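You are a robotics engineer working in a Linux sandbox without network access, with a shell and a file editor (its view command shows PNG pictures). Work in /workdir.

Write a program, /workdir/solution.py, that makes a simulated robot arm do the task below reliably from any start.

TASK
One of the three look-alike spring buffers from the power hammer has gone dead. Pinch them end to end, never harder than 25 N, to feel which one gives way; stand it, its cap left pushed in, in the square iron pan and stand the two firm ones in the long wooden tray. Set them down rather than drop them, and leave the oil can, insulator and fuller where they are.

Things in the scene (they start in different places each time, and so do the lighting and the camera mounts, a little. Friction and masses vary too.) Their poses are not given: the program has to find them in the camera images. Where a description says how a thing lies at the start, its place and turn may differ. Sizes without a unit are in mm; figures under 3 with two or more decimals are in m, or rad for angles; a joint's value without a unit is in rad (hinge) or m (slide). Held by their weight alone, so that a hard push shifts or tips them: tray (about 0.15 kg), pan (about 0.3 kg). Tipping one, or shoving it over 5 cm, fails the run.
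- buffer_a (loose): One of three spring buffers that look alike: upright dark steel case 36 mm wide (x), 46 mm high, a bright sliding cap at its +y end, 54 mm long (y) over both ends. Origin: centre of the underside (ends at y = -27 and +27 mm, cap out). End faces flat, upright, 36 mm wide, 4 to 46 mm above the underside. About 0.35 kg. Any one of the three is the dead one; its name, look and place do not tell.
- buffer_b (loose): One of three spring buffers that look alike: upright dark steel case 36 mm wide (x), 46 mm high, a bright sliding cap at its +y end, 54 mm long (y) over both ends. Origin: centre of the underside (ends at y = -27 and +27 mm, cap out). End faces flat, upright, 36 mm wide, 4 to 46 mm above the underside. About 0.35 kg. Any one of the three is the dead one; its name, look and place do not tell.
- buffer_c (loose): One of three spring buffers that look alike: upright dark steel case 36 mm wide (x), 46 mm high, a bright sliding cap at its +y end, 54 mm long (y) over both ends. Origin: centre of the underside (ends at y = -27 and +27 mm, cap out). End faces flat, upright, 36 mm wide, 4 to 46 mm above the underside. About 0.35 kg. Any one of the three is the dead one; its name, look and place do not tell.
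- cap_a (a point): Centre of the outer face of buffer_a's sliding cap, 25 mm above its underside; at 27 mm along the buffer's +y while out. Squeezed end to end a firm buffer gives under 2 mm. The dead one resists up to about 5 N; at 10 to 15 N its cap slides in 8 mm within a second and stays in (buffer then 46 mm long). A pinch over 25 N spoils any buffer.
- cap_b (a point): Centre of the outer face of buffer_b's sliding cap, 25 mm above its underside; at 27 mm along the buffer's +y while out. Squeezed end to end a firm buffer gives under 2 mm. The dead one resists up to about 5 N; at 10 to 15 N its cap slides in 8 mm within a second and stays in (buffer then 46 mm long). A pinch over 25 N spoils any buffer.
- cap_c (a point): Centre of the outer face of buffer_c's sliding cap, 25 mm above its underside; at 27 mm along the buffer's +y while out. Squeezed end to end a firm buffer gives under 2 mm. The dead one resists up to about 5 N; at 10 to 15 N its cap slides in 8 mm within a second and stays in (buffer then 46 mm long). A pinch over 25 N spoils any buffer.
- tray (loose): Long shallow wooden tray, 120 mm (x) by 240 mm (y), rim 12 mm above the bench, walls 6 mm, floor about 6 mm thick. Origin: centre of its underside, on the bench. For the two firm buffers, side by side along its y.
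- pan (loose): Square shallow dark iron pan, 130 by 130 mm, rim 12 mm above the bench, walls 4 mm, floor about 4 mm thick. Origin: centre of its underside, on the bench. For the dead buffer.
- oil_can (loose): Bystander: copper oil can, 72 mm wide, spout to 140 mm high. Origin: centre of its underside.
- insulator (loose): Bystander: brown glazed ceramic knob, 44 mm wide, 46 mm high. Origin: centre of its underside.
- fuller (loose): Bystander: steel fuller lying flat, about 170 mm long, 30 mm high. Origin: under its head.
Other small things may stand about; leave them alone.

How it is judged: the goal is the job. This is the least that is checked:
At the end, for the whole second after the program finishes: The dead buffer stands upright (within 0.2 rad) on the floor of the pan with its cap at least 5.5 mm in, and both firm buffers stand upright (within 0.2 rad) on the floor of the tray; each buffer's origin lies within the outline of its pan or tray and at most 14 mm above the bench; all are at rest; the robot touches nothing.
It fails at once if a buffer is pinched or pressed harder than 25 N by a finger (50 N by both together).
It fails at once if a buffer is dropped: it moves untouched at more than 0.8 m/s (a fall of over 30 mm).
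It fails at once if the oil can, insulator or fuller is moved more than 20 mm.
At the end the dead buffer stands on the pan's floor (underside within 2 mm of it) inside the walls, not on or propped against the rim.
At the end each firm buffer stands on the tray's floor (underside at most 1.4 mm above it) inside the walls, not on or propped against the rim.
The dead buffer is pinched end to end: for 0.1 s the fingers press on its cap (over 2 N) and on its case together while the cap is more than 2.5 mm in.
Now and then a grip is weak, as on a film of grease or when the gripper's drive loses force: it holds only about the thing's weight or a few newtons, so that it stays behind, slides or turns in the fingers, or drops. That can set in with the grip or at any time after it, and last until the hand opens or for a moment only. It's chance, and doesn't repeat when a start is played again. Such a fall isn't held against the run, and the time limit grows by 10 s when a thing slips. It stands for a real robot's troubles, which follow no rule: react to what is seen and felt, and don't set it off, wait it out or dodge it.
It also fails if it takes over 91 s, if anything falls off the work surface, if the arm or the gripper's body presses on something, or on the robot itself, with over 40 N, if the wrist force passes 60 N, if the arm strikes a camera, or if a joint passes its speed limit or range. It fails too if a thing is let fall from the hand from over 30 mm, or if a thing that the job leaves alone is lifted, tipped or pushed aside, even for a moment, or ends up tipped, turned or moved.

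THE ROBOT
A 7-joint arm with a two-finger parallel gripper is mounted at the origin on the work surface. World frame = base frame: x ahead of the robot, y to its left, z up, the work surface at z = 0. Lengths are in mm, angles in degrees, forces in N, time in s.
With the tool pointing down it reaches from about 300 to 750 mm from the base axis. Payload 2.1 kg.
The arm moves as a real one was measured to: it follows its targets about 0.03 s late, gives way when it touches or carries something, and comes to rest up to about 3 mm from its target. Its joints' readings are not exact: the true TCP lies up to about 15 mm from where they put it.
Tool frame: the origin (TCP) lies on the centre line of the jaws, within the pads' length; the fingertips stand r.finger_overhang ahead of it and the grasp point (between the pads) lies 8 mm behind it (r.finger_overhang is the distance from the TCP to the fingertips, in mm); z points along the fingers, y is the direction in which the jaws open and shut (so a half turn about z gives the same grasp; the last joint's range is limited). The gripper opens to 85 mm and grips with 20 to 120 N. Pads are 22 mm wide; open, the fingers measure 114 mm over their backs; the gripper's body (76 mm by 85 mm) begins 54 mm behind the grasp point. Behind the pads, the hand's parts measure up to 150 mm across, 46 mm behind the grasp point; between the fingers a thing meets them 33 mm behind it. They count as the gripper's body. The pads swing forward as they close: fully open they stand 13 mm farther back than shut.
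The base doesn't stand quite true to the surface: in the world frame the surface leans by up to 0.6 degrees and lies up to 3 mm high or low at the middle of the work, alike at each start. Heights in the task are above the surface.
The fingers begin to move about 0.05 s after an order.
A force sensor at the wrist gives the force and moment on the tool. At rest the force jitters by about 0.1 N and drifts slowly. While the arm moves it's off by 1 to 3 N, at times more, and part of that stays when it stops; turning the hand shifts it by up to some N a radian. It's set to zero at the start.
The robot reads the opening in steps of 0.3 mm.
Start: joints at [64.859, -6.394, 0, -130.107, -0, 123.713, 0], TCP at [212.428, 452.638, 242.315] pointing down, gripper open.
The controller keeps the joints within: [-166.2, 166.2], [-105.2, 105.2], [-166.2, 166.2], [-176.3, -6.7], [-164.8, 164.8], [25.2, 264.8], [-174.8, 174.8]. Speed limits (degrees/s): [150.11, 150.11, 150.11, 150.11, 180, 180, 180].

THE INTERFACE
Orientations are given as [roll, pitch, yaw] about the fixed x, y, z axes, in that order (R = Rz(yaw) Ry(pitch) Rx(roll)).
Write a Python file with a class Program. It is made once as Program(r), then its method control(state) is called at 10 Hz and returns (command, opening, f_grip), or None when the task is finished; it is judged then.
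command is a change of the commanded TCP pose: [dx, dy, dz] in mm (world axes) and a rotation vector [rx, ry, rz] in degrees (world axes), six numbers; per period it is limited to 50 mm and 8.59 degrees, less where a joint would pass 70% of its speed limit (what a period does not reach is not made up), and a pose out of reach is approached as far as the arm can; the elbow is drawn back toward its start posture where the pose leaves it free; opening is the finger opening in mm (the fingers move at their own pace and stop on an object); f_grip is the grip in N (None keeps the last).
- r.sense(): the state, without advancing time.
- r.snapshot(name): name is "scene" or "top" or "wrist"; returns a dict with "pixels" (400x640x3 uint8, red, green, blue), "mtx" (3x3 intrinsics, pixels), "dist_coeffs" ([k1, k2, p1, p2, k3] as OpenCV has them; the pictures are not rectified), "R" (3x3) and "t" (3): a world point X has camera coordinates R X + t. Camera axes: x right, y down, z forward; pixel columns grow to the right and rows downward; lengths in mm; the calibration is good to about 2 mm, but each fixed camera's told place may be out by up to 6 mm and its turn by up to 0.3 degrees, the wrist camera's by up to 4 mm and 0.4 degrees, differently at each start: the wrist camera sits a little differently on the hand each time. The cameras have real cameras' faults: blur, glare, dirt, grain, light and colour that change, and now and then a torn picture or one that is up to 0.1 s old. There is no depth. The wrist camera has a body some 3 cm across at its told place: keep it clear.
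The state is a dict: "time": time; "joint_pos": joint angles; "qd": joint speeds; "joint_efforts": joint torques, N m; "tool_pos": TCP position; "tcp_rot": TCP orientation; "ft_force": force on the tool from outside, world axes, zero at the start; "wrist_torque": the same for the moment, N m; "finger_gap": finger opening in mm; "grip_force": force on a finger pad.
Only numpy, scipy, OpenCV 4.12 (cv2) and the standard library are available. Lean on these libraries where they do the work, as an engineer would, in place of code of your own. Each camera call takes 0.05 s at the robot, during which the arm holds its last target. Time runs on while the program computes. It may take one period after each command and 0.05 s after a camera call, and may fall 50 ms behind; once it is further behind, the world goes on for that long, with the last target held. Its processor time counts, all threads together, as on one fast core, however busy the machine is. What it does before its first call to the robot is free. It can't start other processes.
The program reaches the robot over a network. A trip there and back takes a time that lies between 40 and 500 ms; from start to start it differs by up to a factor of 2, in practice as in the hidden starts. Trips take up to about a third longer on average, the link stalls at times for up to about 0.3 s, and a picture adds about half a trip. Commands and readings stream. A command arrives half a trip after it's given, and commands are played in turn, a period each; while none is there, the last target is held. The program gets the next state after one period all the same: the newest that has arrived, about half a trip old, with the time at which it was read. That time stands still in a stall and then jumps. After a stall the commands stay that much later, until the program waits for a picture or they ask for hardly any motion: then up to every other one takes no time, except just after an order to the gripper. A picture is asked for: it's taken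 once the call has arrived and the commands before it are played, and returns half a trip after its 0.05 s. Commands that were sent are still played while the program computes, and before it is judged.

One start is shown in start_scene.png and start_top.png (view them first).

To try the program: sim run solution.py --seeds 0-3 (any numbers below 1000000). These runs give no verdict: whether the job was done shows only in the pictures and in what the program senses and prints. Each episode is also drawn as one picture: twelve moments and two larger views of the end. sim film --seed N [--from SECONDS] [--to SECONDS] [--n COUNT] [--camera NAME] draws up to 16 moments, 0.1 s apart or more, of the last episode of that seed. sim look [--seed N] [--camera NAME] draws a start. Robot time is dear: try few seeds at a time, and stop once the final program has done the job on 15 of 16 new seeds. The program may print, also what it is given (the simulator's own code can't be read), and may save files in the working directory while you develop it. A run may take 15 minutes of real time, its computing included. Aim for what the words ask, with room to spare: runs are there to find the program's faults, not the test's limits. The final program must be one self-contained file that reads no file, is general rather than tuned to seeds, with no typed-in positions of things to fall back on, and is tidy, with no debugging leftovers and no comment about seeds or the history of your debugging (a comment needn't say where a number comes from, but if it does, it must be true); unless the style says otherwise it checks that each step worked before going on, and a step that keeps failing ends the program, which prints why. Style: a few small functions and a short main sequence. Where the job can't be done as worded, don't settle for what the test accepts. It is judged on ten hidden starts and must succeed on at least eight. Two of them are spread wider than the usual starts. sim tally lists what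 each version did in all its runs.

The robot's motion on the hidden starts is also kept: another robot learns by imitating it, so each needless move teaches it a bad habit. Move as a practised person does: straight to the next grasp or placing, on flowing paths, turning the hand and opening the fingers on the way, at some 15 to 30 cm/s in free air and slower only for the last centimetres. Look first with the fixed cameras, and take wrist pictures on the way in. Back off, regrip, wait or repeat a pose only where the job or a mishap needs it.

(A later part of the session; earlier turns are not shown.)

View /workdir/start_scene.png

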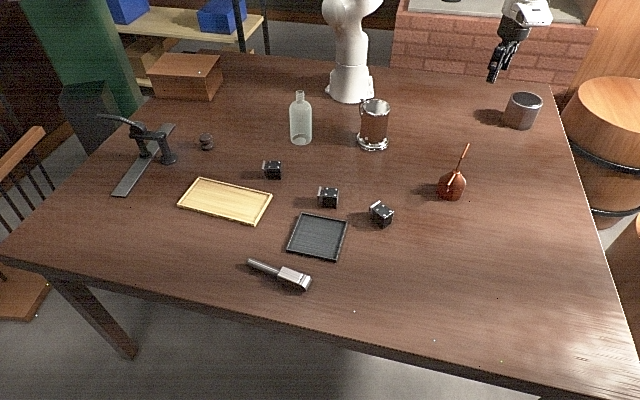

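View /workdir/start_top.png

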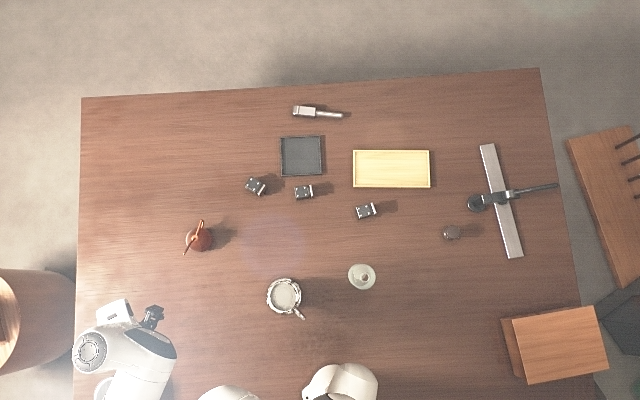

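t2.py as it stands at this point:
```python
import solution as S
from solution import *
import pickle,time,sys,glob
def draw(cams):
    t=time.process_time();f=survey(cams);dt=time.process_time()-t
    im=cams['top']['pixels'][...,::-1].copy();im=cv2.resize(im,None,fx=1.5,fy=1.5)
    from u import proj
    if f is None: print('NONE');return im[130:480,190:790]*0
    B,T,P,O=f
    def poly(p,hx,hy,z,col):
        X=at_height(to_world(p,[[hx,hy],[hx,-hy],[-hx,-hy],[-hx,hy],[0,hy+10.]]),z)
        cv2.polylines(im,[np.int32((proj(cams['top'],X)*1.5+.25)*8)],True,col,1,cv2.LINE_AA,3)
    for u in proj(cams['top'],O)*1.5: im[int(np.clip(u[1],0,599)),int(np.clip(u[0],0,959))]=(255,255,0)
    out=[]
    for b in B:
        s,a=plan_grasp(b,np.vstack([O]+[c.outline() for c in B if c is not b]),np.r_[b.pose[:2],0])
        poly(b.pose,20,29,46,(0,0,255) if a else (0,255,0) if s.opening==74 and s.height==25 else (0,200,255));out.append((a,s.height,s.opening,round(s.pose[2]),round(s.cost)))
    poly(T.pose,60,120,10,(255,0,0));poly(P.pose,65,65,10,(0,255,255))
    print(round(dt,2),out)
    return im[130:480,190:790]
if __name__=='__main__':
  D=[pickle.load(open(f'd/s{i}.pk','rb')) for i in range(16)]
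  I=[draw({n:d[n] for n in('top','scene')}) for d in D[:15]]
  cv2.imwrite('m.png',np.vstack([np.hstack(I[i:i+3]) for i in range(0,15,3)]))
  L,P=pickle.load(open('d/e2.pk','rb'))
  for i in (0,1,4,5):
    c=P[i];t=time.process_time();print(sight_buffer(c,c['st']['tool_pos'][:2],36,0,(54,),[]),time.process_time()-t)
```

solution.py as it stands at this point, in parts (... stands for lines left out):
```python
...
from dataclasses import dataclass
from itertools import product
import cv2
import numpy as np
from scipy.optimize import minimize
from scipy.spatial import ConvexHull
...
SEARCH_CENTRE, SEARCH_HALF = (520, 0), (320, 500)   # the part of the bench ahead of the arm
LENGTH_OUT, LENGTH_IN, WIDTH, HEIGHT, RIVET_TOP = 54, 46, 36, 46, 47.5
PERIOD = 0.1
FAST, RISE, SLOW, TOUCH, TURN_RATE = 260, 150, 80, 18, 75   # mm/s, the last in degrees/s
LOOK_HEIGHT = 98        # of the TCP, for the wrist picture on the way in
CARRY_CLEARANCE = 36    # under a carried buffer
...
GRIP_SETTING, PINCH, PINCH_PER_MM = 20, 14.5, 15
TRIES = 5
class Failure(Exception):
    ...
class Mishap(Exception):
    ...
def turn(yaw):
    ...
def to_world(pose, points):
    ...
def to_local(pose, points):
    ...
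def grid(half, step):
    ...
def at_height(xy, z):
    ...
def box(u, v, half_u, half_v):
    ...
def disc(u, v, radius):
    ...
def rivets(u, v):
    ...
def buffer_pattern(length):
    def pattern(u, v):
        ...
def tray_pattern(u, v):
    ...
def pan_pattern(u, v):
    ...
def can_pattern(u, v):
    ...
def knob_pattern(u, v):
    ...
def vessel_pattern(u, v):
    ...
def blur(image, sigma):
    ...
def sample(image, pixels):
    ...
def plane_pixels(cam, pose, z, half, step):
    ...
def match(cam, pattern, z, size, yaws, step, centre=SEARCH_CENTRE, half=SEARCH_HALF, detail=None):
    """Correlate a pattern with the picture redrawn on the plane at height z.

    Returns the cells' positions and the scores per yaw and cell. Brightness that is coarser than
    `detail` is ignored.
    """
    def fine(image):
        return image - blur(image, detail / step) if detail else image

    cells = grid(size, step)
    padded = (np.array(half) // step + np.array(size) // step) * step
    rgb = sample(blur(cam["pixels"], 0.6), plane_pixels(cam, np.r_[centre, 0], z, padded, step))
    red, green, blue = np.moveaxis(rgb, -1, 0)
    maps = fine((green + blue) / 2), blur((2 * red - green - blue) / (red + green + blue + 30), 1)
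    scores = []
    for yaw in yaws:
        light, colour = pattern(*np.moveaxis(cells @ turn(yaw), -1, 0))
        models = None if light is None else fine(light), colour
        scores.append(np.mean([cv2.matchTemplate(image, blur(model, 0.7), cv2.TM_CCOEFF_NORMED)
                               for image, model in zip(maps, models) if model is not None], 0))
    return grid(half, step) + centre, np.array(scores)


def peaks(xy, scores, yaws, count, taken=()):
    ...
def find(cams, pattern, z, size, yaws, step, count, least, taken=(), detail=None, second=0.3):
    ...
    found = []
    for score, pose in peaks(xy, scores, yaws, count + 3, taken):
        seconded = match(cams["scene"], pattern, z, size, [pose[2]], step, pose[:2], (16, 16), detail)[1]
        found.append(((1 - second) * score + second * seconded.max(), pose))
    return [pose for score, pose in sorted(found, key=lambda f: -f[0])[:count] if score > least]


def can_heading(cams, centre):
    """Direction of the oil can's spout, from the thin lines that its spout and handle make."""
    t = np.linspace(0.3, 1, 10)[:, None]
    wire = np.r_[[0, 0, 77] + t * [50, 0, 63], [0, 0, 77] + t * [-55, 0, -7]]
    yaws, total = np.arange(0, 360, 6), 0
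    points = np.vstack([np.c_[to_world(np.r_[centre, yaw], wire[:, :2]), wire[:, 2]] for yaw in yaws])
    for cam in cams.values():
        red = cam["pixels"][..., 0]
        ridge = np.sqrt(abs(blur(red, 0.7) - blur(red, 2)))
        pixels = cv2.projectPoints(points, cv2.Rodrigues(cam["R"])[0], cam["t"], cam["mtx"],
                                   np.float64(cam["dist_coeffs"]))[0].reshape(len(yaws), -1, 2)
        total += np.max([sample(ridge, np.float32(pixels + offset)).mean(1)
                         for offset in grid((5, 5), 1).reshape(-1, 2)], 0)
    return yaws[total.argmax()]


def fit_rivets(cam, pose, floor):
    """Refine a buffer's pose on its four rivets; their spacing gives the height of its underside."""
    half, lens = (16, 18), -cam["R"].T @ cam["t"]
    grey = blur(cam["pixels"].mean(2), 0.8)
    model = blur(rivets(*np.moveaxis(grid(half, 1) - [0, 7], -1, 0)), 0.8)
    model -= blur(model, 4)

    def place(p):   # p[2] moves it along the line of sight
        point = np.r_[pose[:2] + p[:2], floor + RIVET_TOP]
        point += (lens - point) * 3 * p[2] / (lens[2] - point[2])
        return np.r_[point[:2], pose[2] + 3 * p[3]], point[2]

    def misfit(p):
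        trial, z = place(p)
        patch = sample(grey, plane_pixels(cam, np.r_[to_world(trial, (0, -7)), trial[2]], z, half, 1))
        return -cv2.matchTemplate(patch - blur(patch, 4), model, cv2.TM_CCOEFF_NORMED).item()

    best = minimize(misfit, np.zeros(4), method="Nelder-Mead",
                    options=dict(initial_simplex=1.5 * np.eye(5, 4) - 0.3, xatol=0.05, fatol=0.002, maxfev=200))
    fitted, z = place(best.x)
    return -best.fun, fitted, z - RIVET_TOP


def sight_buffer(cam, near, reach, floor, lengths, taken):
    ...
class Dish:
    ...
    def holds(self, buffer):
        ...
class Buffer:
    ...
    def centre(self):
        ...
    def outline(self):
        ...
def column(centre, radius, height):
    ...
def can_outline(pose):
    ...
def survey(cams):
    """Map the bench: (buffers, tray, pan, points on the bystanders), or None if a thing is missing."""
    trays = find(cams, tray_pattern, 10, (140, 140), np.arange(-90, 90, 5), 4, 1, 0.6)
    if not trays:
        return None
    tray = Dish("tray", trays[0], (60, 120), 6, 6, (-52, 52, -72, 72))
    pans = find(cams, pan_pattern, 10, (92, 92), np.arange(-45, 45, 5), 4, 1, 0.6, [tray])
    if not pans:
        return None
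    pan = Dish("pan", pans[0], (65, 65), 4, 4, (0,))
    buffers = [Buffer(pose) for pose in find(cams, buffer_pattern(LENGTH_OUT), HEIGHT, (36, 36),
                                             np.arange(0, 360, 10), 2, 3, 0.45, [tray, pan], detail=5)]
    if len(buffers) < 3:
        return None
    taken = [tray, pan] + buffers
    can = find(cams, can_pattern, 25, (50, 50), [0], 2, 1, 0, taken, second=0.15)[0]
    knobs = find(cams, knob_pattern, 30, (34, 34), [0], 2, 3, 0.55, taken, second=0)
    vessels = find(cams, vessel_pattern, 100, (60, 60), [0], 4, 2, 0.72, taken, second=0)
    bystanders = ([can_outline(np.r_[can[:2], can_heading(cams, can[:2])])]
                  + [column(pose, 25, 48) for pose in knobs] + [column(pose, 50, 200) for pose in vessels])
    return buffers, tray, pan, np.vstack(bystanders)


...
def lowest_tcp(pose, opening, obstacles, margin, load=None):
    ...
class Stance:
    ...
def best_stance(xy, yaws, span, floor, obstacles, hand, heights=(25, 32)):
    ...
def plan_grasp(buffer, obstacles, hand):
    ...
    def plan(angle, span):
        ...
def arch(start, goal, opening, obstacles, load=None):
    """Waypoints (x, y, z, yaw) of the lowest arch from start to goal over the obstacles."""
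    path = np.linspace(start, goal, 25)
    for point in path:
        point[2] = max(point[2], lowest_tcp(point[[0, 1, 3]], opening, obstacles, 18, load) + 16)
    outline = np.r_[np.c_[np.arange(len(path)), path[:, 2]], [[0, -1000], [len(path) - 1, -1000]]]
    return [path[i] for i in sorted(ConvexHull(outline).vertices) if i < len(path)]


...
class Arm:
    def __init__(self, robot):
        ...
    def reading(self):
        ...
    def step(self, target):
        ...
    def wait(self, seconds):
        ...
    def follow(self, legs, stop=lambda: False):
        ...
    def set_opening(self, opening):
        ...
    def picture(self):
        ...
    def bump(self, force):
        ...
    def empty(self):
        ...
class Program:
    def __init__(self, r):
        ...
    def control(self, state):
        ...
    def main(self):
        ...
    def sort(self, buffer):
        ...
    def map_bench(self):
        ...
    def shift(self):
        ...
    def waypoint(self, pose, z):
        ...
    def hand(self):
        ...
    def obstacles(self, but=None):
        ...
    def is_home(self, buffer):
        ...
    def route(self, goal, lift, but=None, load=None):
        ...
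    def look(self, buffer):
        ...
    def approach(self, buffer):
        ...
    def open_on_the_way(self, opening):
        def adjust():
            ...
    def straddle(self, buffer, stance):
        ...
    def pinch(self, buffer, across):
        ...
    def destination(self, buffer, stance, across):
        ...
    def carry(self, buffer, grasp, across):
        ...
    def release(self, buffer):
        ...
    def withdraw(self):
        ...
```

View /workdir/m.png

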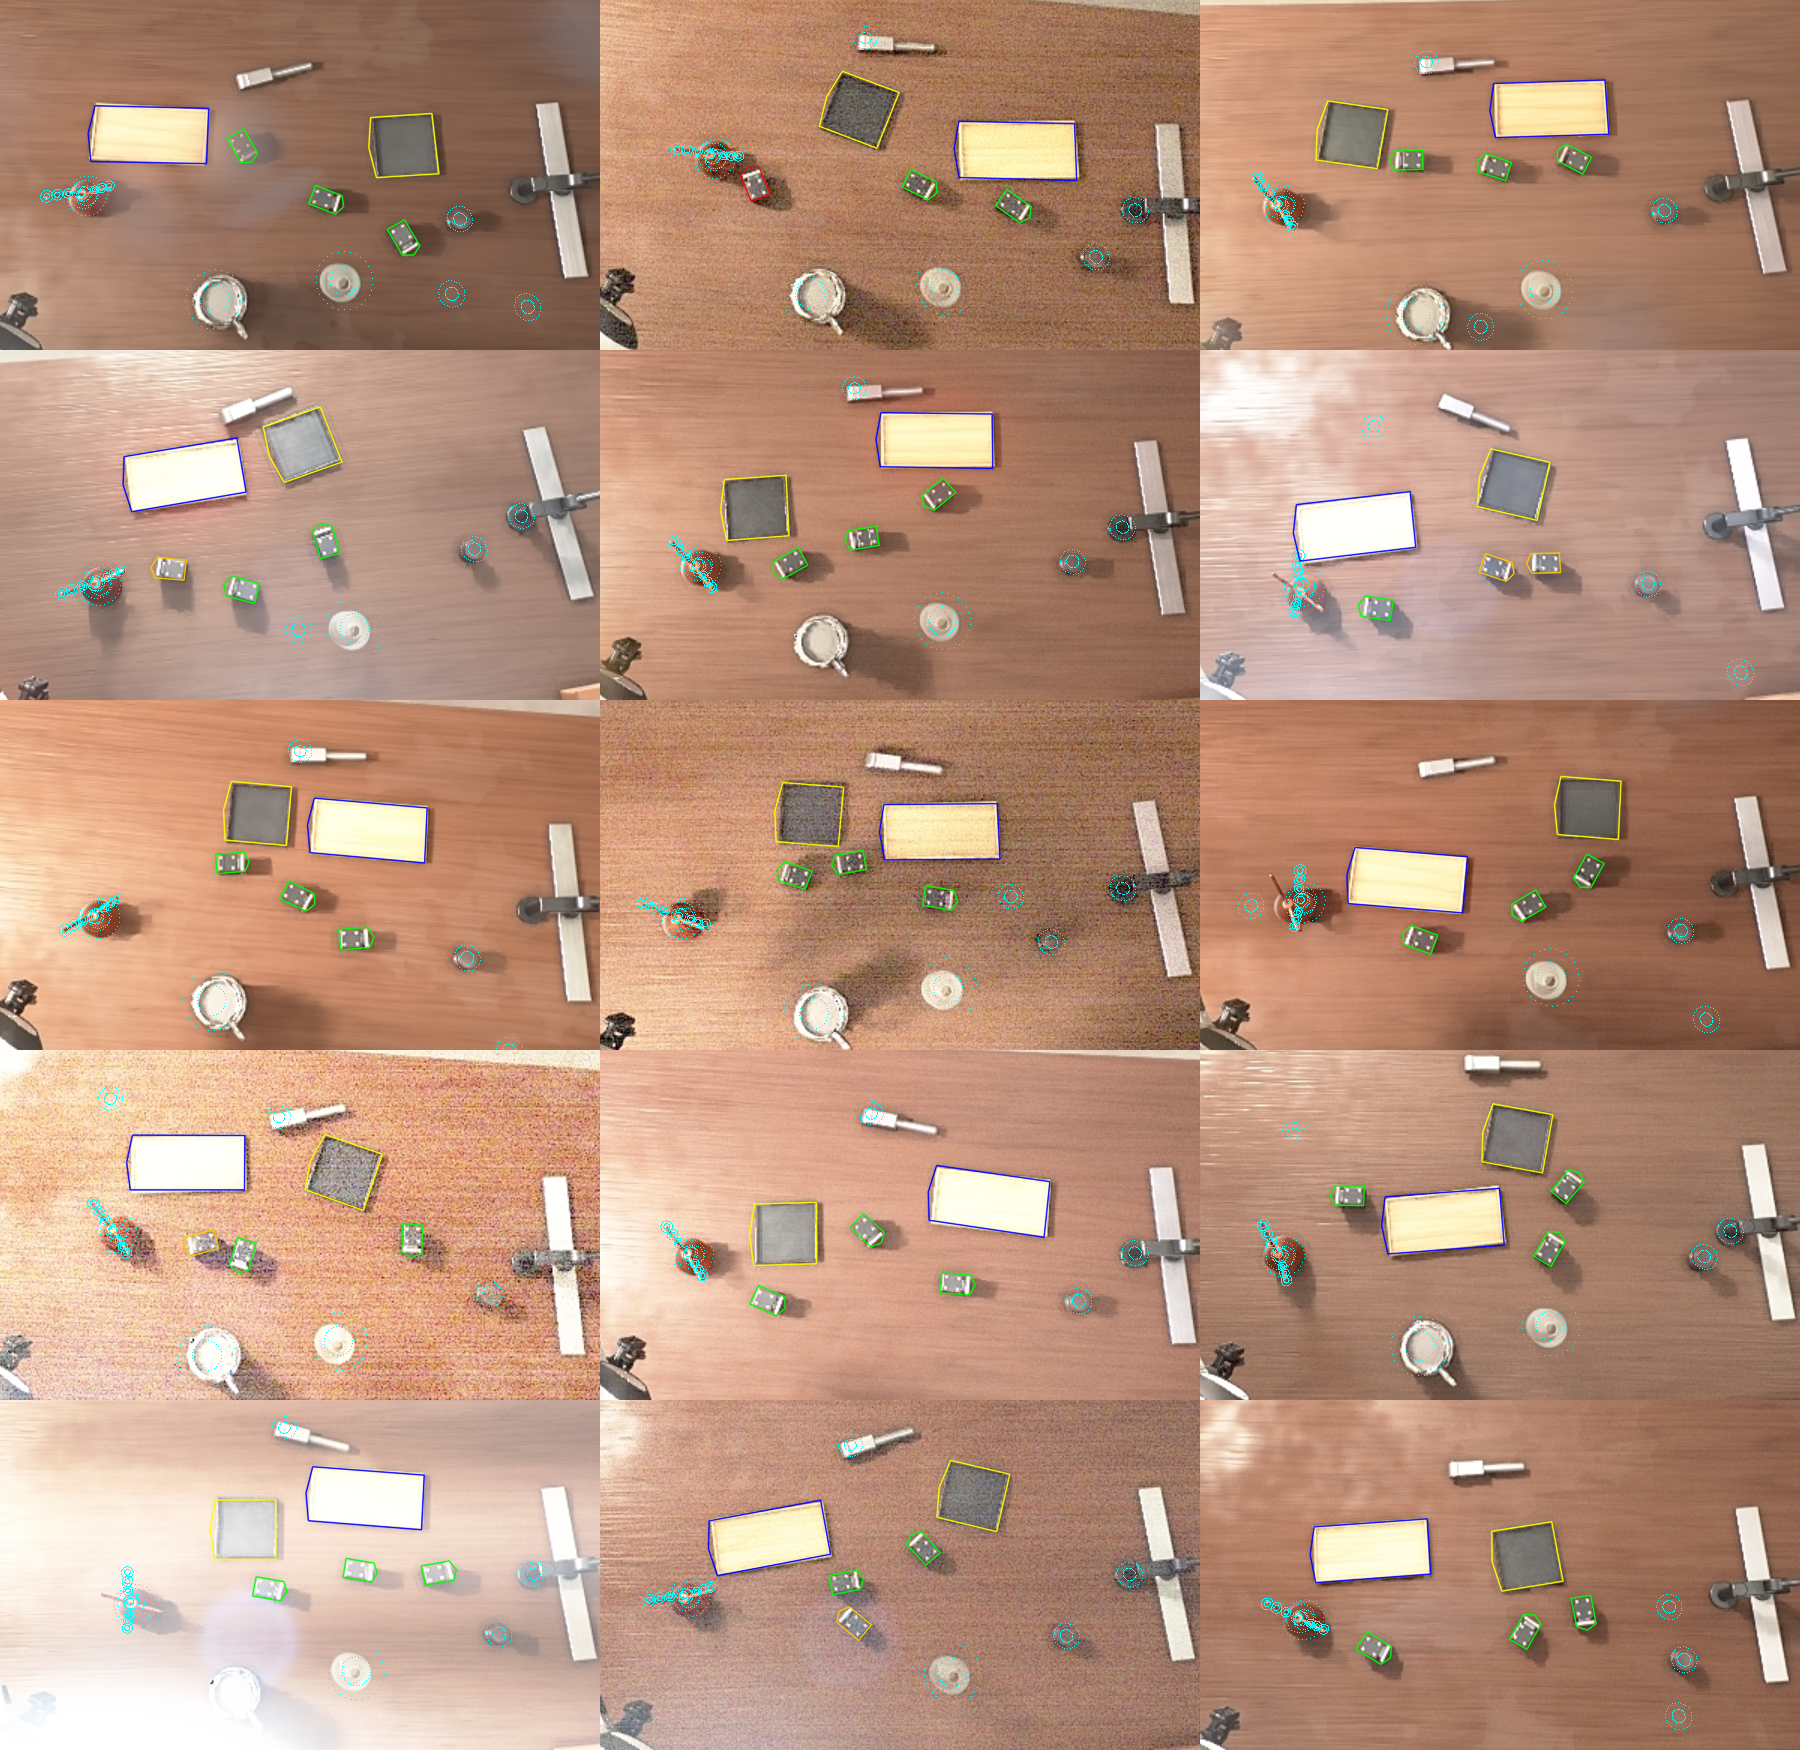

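```bash
cd /workdir; python3 - <<'E'
s=open('solution.py').read()
a=s.index("def can_heading");b=s.index("def fit_rivets")
s=s[:a]+'''def can_heading(cams, centre):
    """Direction of the oil can's spout, from the thin lines that its spout and handle make."""
    ends = np.array([[(8, 0, 92), (22, 0, 113)], [(25, 0, 116), (50, 0, 140)], [(-14, 0, 75), (-52, 0, 70)]])
    lines = np.linspace(ends[:, 0], ends[:, 1], 8, axis=1).reshape(-1, 3)
    yaws, total = np.arange(0, 360, 6), 0
    points = np.vstack([np.c_[to_world(np.r_[centre, yaw], lines[:, :2]), lines[:, 2]] for yaw in yaws])
    for cam in cams.values():
        image = blur(cam["pixels"], 0.5)
        pixels = cv2.projectPoints(points, cv2.Rodrigues(cam["R"])[0], cam["t"], cam["mtx"],
                                   np.float64(cam["dist_coeffs"]))[0].reshape(-1, 8, 2)
        aside = (pixels[:, -1:] - pixels[:, :1]) @ turn(90)
        aside *= 2.2 / np.linalg.norm(aside, axis=-1, keepdims=True)
        scores = []
        for offset in grid((5, 5), 1).reshape(-1, 2):
            left, on, right = (sample(image, np.float32(pixels + offset + k * aside)).mean(1) for k in (-1, 0, 1))
            ridge = np.maximum(abs(2 * on - left - right) - abs(left - right), 0).sum(-1)
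            scores.append(np.sqrt(ridge).reshape(len(yaws), -1).sum(1))
        total += np.max(scores, 0)
    return yaws[total.argmax()]


'''+s[b:]
s=s.replace("[0], 2, 3, 0.55, taken, second=0)","[0], 2, 3, 0.72, taken, second=0)")
s=s.replace('''        point[2] = max(point[2], lowest_tcp(''','''        glide = min(start[2], goal[2] + np.linalg.norm(point[:2] - goal[:2]))
        point[2] = max(point[2], glide, lowest_tcp(''')
open('solution.py','w').write(s)
E
python3 t2.py | head -3; cat > t3.py <<'E'
from solution import *
import pickle
D=[pickle.load(open(f'd/s{i}.pk','rb')) for i in range(16)]
for d in D:
    B,T,P,O=survey({n:d[n] for n in('top','scene')})
    print([(round(float(s),2),p[:2].tolist()) for s,p in peaks(*match(d['top'],knob_pattern,30,(34,34),[0],2),[0],4,B+[T,P])])
E
python3 t3.py
```

View /workdir/m.png

```text
1.15 [(False, 25, 74, -60, 105), (False, 25, 74, -20, 35), (False, 25, 74, -60, 125)]
1.1 [(False, 25, 74, -20, 38), (False, 25, 74, -30, 47), (True, 25, 56, 30, 1045)]
1.1 [(False, 25, 74, -20, 39), (False, 25, 74, -30, 51), (False, 25, 74, 0, 8)]
[(0.91, [442.0, -346.0]), (0.84, [296.0, -324.0]), (0.76, [276.0, -468.0]), (0.74, [730.0, 92.0])]
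[(0.87, [408.0, -400.0]), (0.71, [508.0, -472.0]), (0.7, [808.0, 98.0]), (0.64, [662.0, 258.0])]
[(0.91, [458.0, -358.0]), (0.75, [786.0, 116.0]), (0.73, [242.0, 18.0]), (0.7, [504.0, -472.0])]
[(0.92, [446.0, -362.0]), (0.74, [504.0, -464.0]), (0.72, [318.0, 0.0]), (0.68, [708.0, 440.0])]
[(0.9, [436.0, -380.0]), (0.75, [796.0, 68.0]), (0.67, [508.0, -482.0]), (0.63, [326.0, -96.0])]
[(0.92, [390.0, -324.0]), (0.81, [216.0, -486.0]), (0.75, [736.0, 228.0]), (0.74, [506.0, -476.0])]
[(0.88, [400.0, -352.0]), (0.84, [234.0, -434.0]), (0.73, [800.0, 10.0]), (0.7, [510.0, -478.0])]
[(0.75, [510.0, -474.0]), (0.75, [404.0, -326.0]), (0.71, [494.0, -252.0]), (0.71, [790.0, 14.0])]
[(0.91, [408.0, -384.0]), (0.87, [236.0, -420.0]), (0.76, [462.0, 482.0]), (0.75, [760.0, 130.0])]
[(0.86, [442.0, -400.0]), (0.77, [780.0, 402.0]), (0.71, [772.0, 46.0]), (0.68, [514.0, -472.0])]
[(0.9, [400.0, -360.0]), (0.72, [764.0, 74.0]), (0.68, [502.0, -470.0]), (0.67, [690.0, -456.0])]
[(0.88, [456.0, -412.0]), (0.69, [698.0, 418.0]), (0.69, [508.0, -466.0]), (0.67, [684.0, -340.0])]
[(0.8, [380.0, -400.0]), (0.75, [500.0, -476.0]), (0.72, [816.0, 26.0]), (0.69, [772.0, -436.0])]
[(0.89, [392.0, -336.0]), (0.73, [800.0, 92.0]), (0.69, [514.0, -470.0]), (0.68, [814.0, 338.0])]
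[(0.93, [376.0, -388.0]), (0.79, [268.0, -372.0]), (0.74, [480.0, -364.0]), (0.73, [772.0, 66.0])]
[(0.88, [392.0, -368.0]), (0.76, [836.0, -24.0]), (0.75, [510.0, -470.0]), (0.72, [482.0, 376.0])]
```

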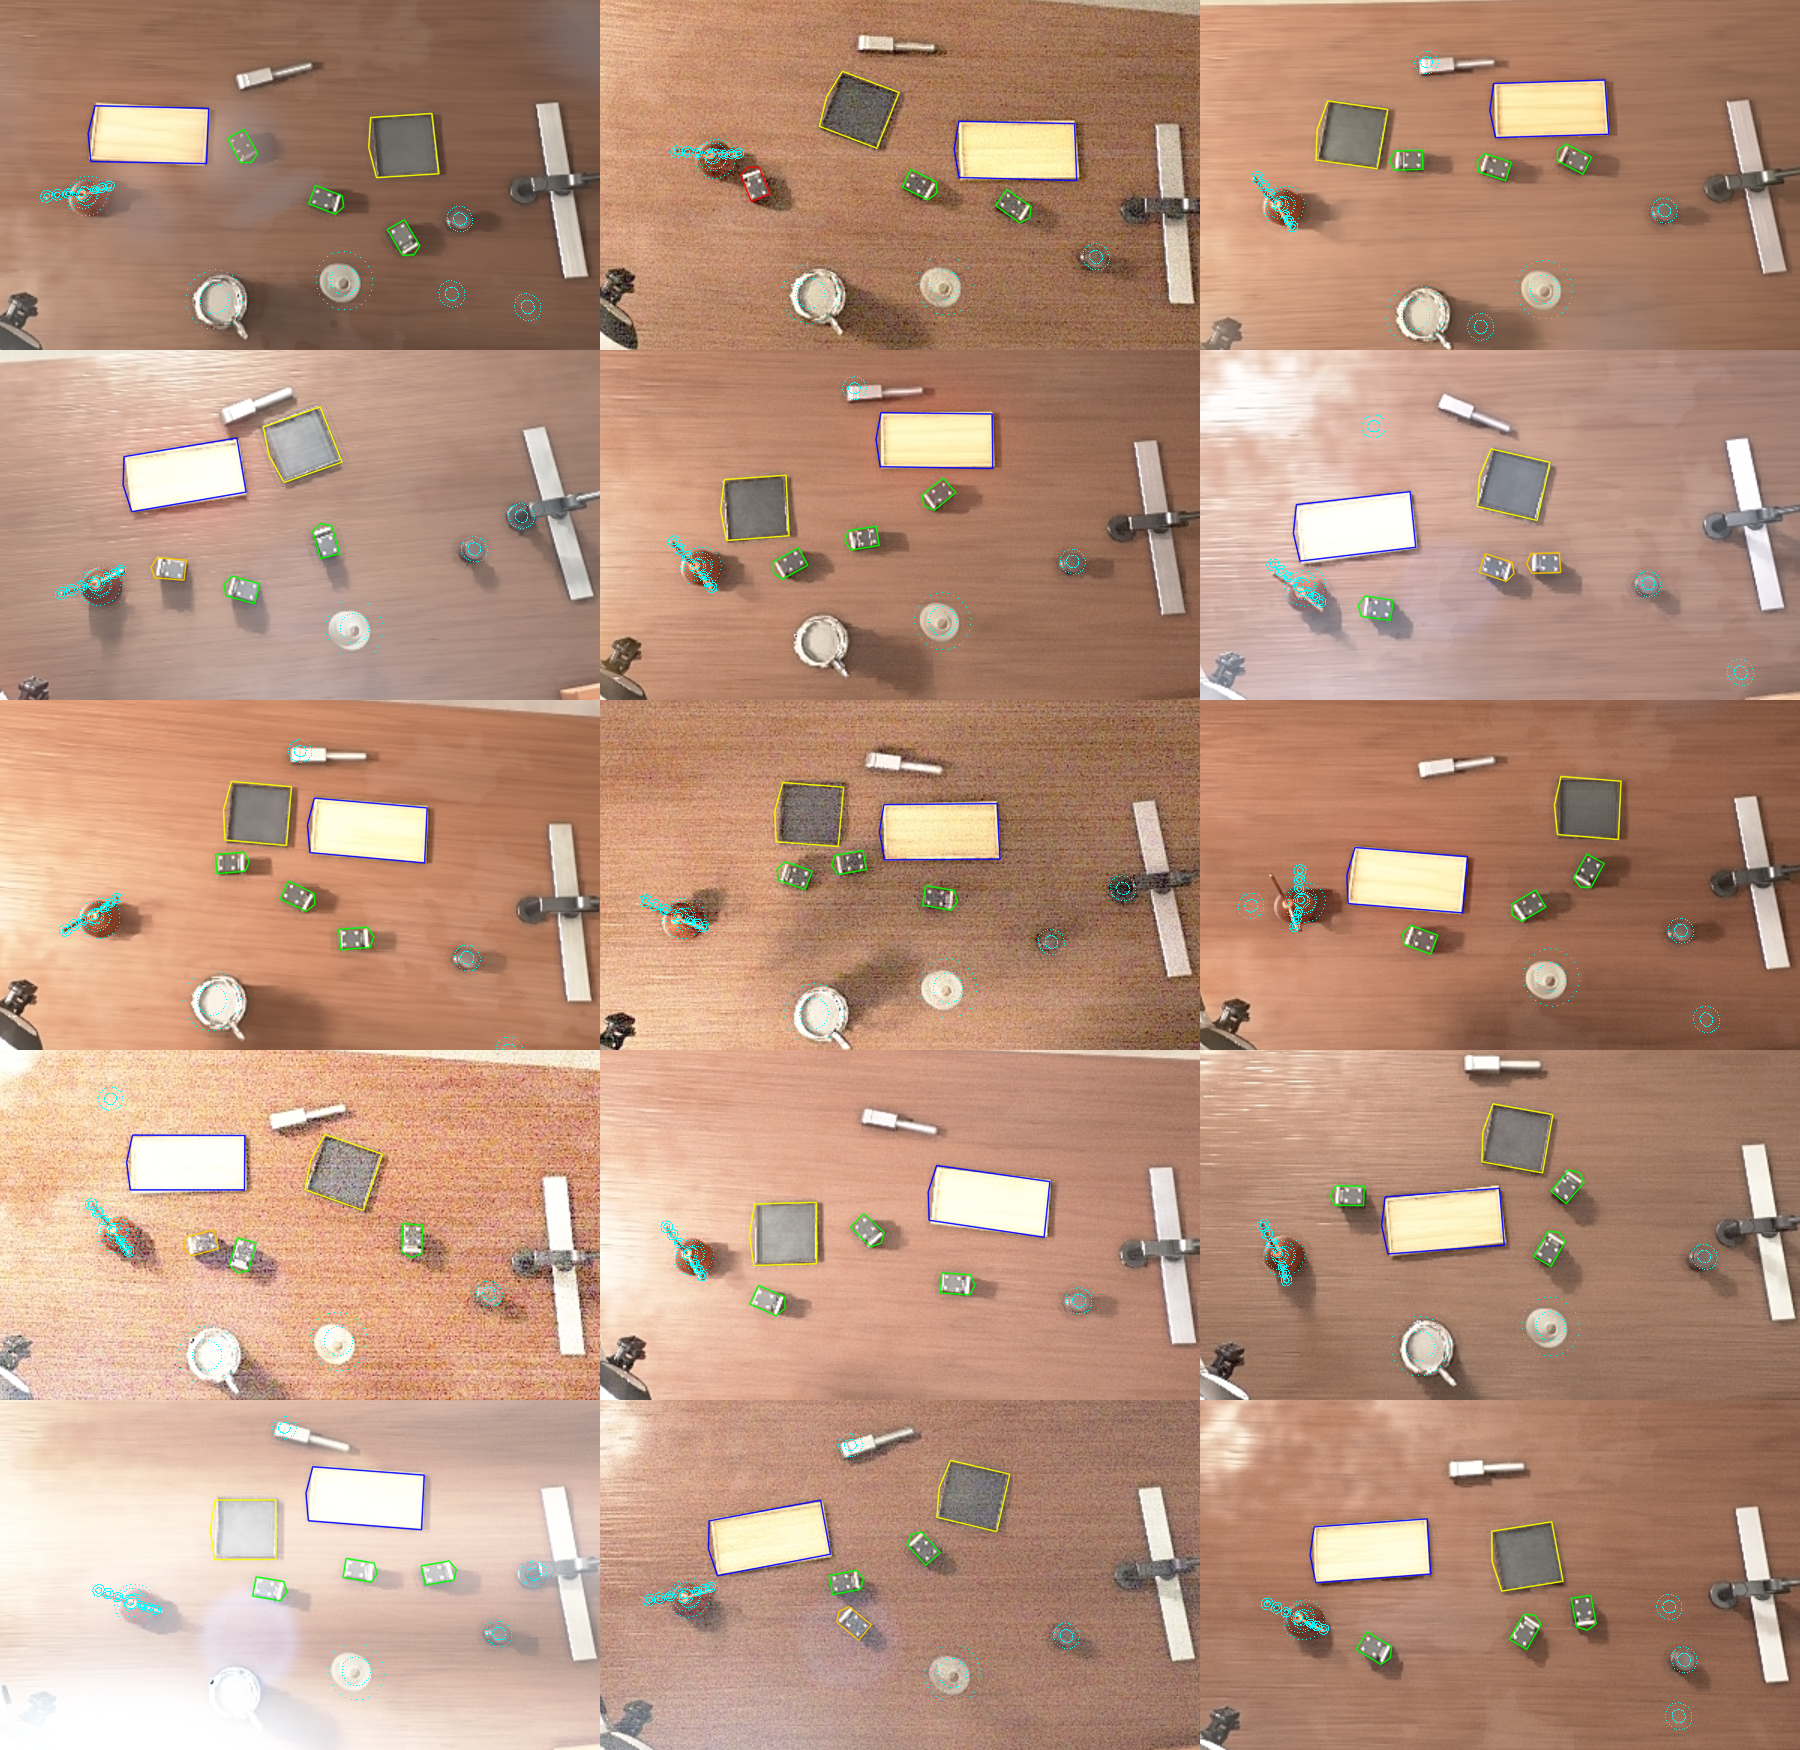

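```bash
cd /workdir; python3 - <<'E'
s=open('solution.py').read()
s=s.replace('''    maps = fine((green + blue) / 2), blur((2 * red - green - blue) / (red + green + blue + 30), 1)
''','''    redness = blur((2 * red - green - blue) / (red + green + blue + 30), 1)
    redness[::2] += 0.016   # a floor of contrast, so that faint stains do not correlate
    maps = fine((green + blue) / 2), redness
''').replace("[0], 2, 3, 0.72, taken, second=0)","[0], 2, 2, 0.6, taken, second=0)").replace("[0], 4, 2, 0.72,","[0], 4, 2, 0.7,")
open('solution.py','w').write(s)
E
python3 t3.py; cat > go.sh <<'E'
cat solution.py dbg.py > dev.py; sim run dev.py --seeds $1
E
sh go.sh 0-3
```

```text
[(0.91, [442.0, -346.0]), (0.74, [730.0, 92.0]), (0.71, [506.0, -476.0]), (0.69, [296.0, -324.0])]
[(0.86, [408.0, -400.0]), (0.71, [508.0, -472.0]), (0.69, [808.0, 98.0]), (0.61, [328.0, -88.0])]
[(0.9, [458.0, -358.0]), (0.75, [786.0, 116.0]), (0.7, [504.0, -472.0]), (0.65, [322.0, -88.0])]
[(0.89, [446.0, -362.0]), (0.73, [504.0, -464.0]), (0.66, [324.0, -82.0]), (0.64, [782.0, 98.0])]
[(0.89, [436.0, -380.0]), (0.74, [796.0, 68.0]), (0.66, [508.0, -482.0]), (0.62, [326.0, -96.0])]
[(0.9, [390.0, -324.0]), (0.74, [506.0, -476.0]), (0.7, [788.0, 70.0]), (0.62, [334.0, 322.0])]
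[(0.88, [400.0, -352.0]), (0.76, [232.0, -436.0]), (0.73, [800.0, 10.0]), (0.7, [510.0, -478.0])]
[(0.74, [510.0, -474.0]), (0.74, [404.0, -326.0]), (0.7, [790.0, 14.0]), (0.66, [494.0, -252.0])]
[(0.91, [408.0, -384.0]), (0.8, [236.0, -420.0]), (0.75, [760.0, 130.0]), (0.65, [506.0, -478.0])]
[(0.86, [442.0, -400.0]), (0.73, [780.0, 402.0]), (0.71, [772.0, 46.0]), (0.67, [514.0, -472.0])]
[(0.89, [400.0, -360.0]), (0.71, [764.0, 74.0]), (0.68, [502.0, -470.0]), (0.6, [744.0, -42.0])]
[(0.87, [456.0, -412.0]), (0.68, [510.0, -466.0]), (0.65, [326.0, -84.0]), (0.58, [828.0, 420.0])]
[(0.77, [378.0, -400.0]), (0.73, [500.0, -476.0]), (0.72, [816.0, 26.0]), (0.63, [404.0, 278.0])]
[(0.88, [392.0, -336.0]), (0.73, [800.0, 92.0]), (0.69, [514.0, -470.0]), (0.65, [332.0, -84.0])]
[(0.92, [376.0, -388.0]), (0.72, [772.0, 66.0]), (0.68, [508.0, -474.0]), (0.62, [268.0, -372.0])]
[(0.86, [392.0, -368.0]), (0.76, [836.0, -24.0]), (0.75, [510.0, -470.0]), (0.7, [484.0, 376.0])]
seed 0: ran (29.27 s, 1.06 s of it while the program computed)
  peaks (forces smoothed over 0.04 s; joint_speed as a share of its limit): {'wrist_N': 6.96, 'joint_speed': 0.36}
  printed:
      sight 0.61 0.89 [588.  100.5 124.3] 11.1 54
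      pinch t=4.9-5.9 gap 45.6 F 15.9 [ 2.   1.6 26.6] [-1.4  0.8  3.5]
      carry t=5.9-8.7 gap 45.6 F 15.8 [ 0.1  0.9 31.9] [-2.4  0.5  3. ]
      sight 0.34 0.31 [ 617.9 -265.2  273.1] 26.6 None
      sight 0.44 0.17 [ 609.1 -263.3  336. ] 8.6 None
      sight 0.36 0.6 [ 598.5 -217.6   94.8] 14.8 46
      sight 0.75 0.94 [ 409.9 -232.3  123.3] 9.1 54
      pinch t=13.5-14.2 gap 52.6 F 15.4 [ 0.6  0.6 24.9] [-3.1  0.1  3.6]
      carry t=14.2-17.9 gap 52.6 F 15.4 [ 0.  -0.3 33.6] [-1.9 -0.4  2.4]
      sight 0.27 0.38 [614.9 241.4  90.6] 18.0 None
      sight 0.43 0.78 [616.2 241.5  90. ] 16.4 54
      sight 0.8 0.97 [485.4 -75.  164.8] 10.3 54
      pinch t=22.6-23.2 gap 52.6 F 15.5 [ 0.1  0.7 25.7] [ 0.9 -1.8  3.4]
      carry t=23.2-26.4 gap 52.6 F 15.4 [-0.6 -0.5 34.2] [ 0.2 -2.6  3.6]
      sight 0.43 0.87 [618.4 346.7 179.7] 16.7 54
    Done: the dead buffer stands in the pan and the firm ones in the tray.
    maxgrip 16.2 shifts [[4.0, 4.0, 11.0], [6.0, -0.0, 9.0], [9.0, 1.0, 10.0]] file /workdir/r/140031.pk
seed 1: ran (23.36 s, 0.78 s of it while the program computed)
  peaks (forces smoothed over 0.04 s; joint_speed as a share of its limit): {'wrist_N': 11.04, 'joint_speed': 0.41}
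  printed:
      sight 0.61 0.96 [417.2  94.7 339.2] 8.1 54
      pinch t=4.3-5.3 gap 45.6 F 14.5 [ 1.2 -0.1 27.2] [-2.7 -0.9  7.1]
      carry t=5.3-7.8 gap 45.6 F 12.8 [-0.6  0.5 36.6] [-1.6  0.1  1.5]
      sight 0.36 0.57 [696.2 -70.3 193.6] 16.7 46
      sight 0.76 0.96 [493.3 -80.5 284.3] 8.8 54
      pinch t=11.6-12.0 gap 52.9 F 13.8 [ 0.4  0.7 26.4] [-2.6  1.8  3.7]
      carry t=12.0-14.5 gap 52.9 F 13.2 [-0.8  0.3 35.2] [-2.5  2.1  0.4]
      sight 0.52 0.86 [670.1 145.6 274.6] 17.2 54
      sight 0.77 0.94 [471.  235.8 346.5] 8.8 54
      tight Stance(pose=array([461.17468712, 245.09704214, -13.45619802]), height=32, opening=70, cost=np.float64(209.31781980854964))
      pinch t=18.0-18.7 gap 52.6 F 15.1 [ 0.6  0.3 33.1] [-2.6 -0.4  3.6]
      carry t=18.7-20.7 gap 52.6 F 14.4 [-1.  -0.4 42.2] [-2.4 -0.9  0.6]
      sight 0.58 0.85 [664.  247.6   4.9] 17.3 54
    Done: the dead buffer stands in the pan and the firm ones in the tray.
    maxgrip 15.3 shifts [[11.0, -9.0, 8.0], [7.0, -10.0, 9.0], [11.0, -8.0, 9.0]] file /workdir/r/725801.pk
seed 2: ran (28.82 s, 1.06 s of it while the program computed)
  peaks (forces smoothed over 0.04 s; joint_speed as a share of its limit): {'wrist_N': 5.97, 'joint_speed': 0.4}
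  printed:
      sight 0.68 0.95 [517.1 -43.5 156.3] 8.1 54
      pinch t=5.0-5.7 gap 52.6 F 16.0 [-0.   0.5 25.2] [-1.1 -0.4  1.9]
      carry t=5.7-7.8 gap 52.6 F 16.5 [-0.7  1.1 33.5] [-0.9  0.1  1.8]
      sight 0.37 0.87 [ 611.7 -171.1    4.7] 15.5 54
      sight 0.67 0.94 [ 497.3 -238.1  153.9] 9.4 54
      pinch t=10.9-11.6 gap 52.6 F 16.0 [ 0.1  0.9 26.3] [-1.5  0.   3.5]
      carry t=11.6-13.5 gap 52.6 F 16.7 [-0.5  0.9 34.7] [-1.   0.4  3.7]
      sight 0.37 0.34 [ 616.9 -283.8   30.6] 14.4 None
      sight 0.67 0.88 [ 624.6 -291.1  184.8] 13.6 54
      sight 0.51 0.95 [479.3 287.4 296.3] 7.4 54
      tight Stance(pose=array([474.03736928, 287.49760175,  26.28436016]), height=25, opening=56, cost=np.float64(1014.0653596749661))
      pinch t=18.9-20.3 gap 35.8 F 16.9 [ 0.1 -0.1 24.4] [-1.2 -0.5  2.1]
      carry t=20.3-23.1 gap 35.8 F 16.5 [-0.8  0.3 31.1] [-1.  -0.5  0.7]
      sight 0.25 0.48 [674.  118.5 255.3] 12.8 None
      sight 0.36 0.47 [662.3  81.2  36.7] 0.5 None
      sight 0.29 0.48 [657.2  83.9   9.3] -7.2 None
      sight 0.31 0.6 [671.4 123.  256. ] 9.1 None
    Stopped: a buffer is not to be seen standing where it should be
    maxgrip 20.0 shifts [[5.0, 0.0, 8.0], [7.0, -4.0, 9.0], [3.0, 3.0, 7.0]] file /workdir/r/133745.pk
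seed 3: ran (22.98 s, 0.72 s of it while the program computed)
  peaks (forces smoothed over 0.04 s; joint_speed as a share of its limit): {'wrist_N': 8.16, 'joint_speed': 0.43}
  printed:
      sight 0.76 0.97 [431.5 200.9  33.1] 8.5 54
      pinch t=4.2-4.6 gap 52.9 F 11.0 [ 0.2 -0.1 25.7] [-0.7 -0.9  2.8]
      carry t=4.6-7.3 gap 52.9 F 11.5 [-1.   0.4 36.1] [-2.1 -0.9  2.6]
      sight 0.55 0.88 [ 7.012e+02 -4.640e+01  1.000e-01] 19.8 54
      sight 0.85 0.97 [ 578.9 -105.5   36.8] 10.7 54
      pinch t=10.3-10.7 gap 52.9 F 13.9 [ 0.2  0.1 26.9] [-0.3 -0.4  1.9]
      carry t=10.7-12.5 gap 52.9 F 14.4 [-1.1  0.7 35.3] [-3.6  0.6  6.9]
      sight 0.55 0.89 [ 7.011e+02 -1.522e+02 -1.000e-01] 19.9 54
      sight 0.79 0.76 [484.9  49.5  12.5] 10.6 54
      pinch t=16.2-17.2 gap 45.6 F 13.8 [ 1.2 -0.8 27.7] [ 0.3 -2.   4.5]
      carry t=17.2-19.4 gap 45.6 F 16.8 [-0.9 -0.9 33.3] [-3.4 -3.4  9.2]
      sight 0.34 0.87 [549.7 281.1   5.6] 15.6 None
      sight 0.36 0.65 [575.3 284.1   5.4] 8.7 46
    Done: the dead buffer stands in the pan and the firm ones in the tray.
    maxgrip 16.8 shifts [[7.0, 9.0, 8.0], [7.0, 5.0, 11.0], [7.0, 6.0, 11.0]] file /workdir/r/108730.pk
seed 0 drawn, picture: /workdir/pics/film_23_0.png
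seed 1 drawn, picture: /workdir/pics/film_23_1.png
seed 2 drawn, picture: /workdir/pics/film_23_2.png
seed 3 drawn, picture: /workdir/pics/film_23_3.png
4 run
```

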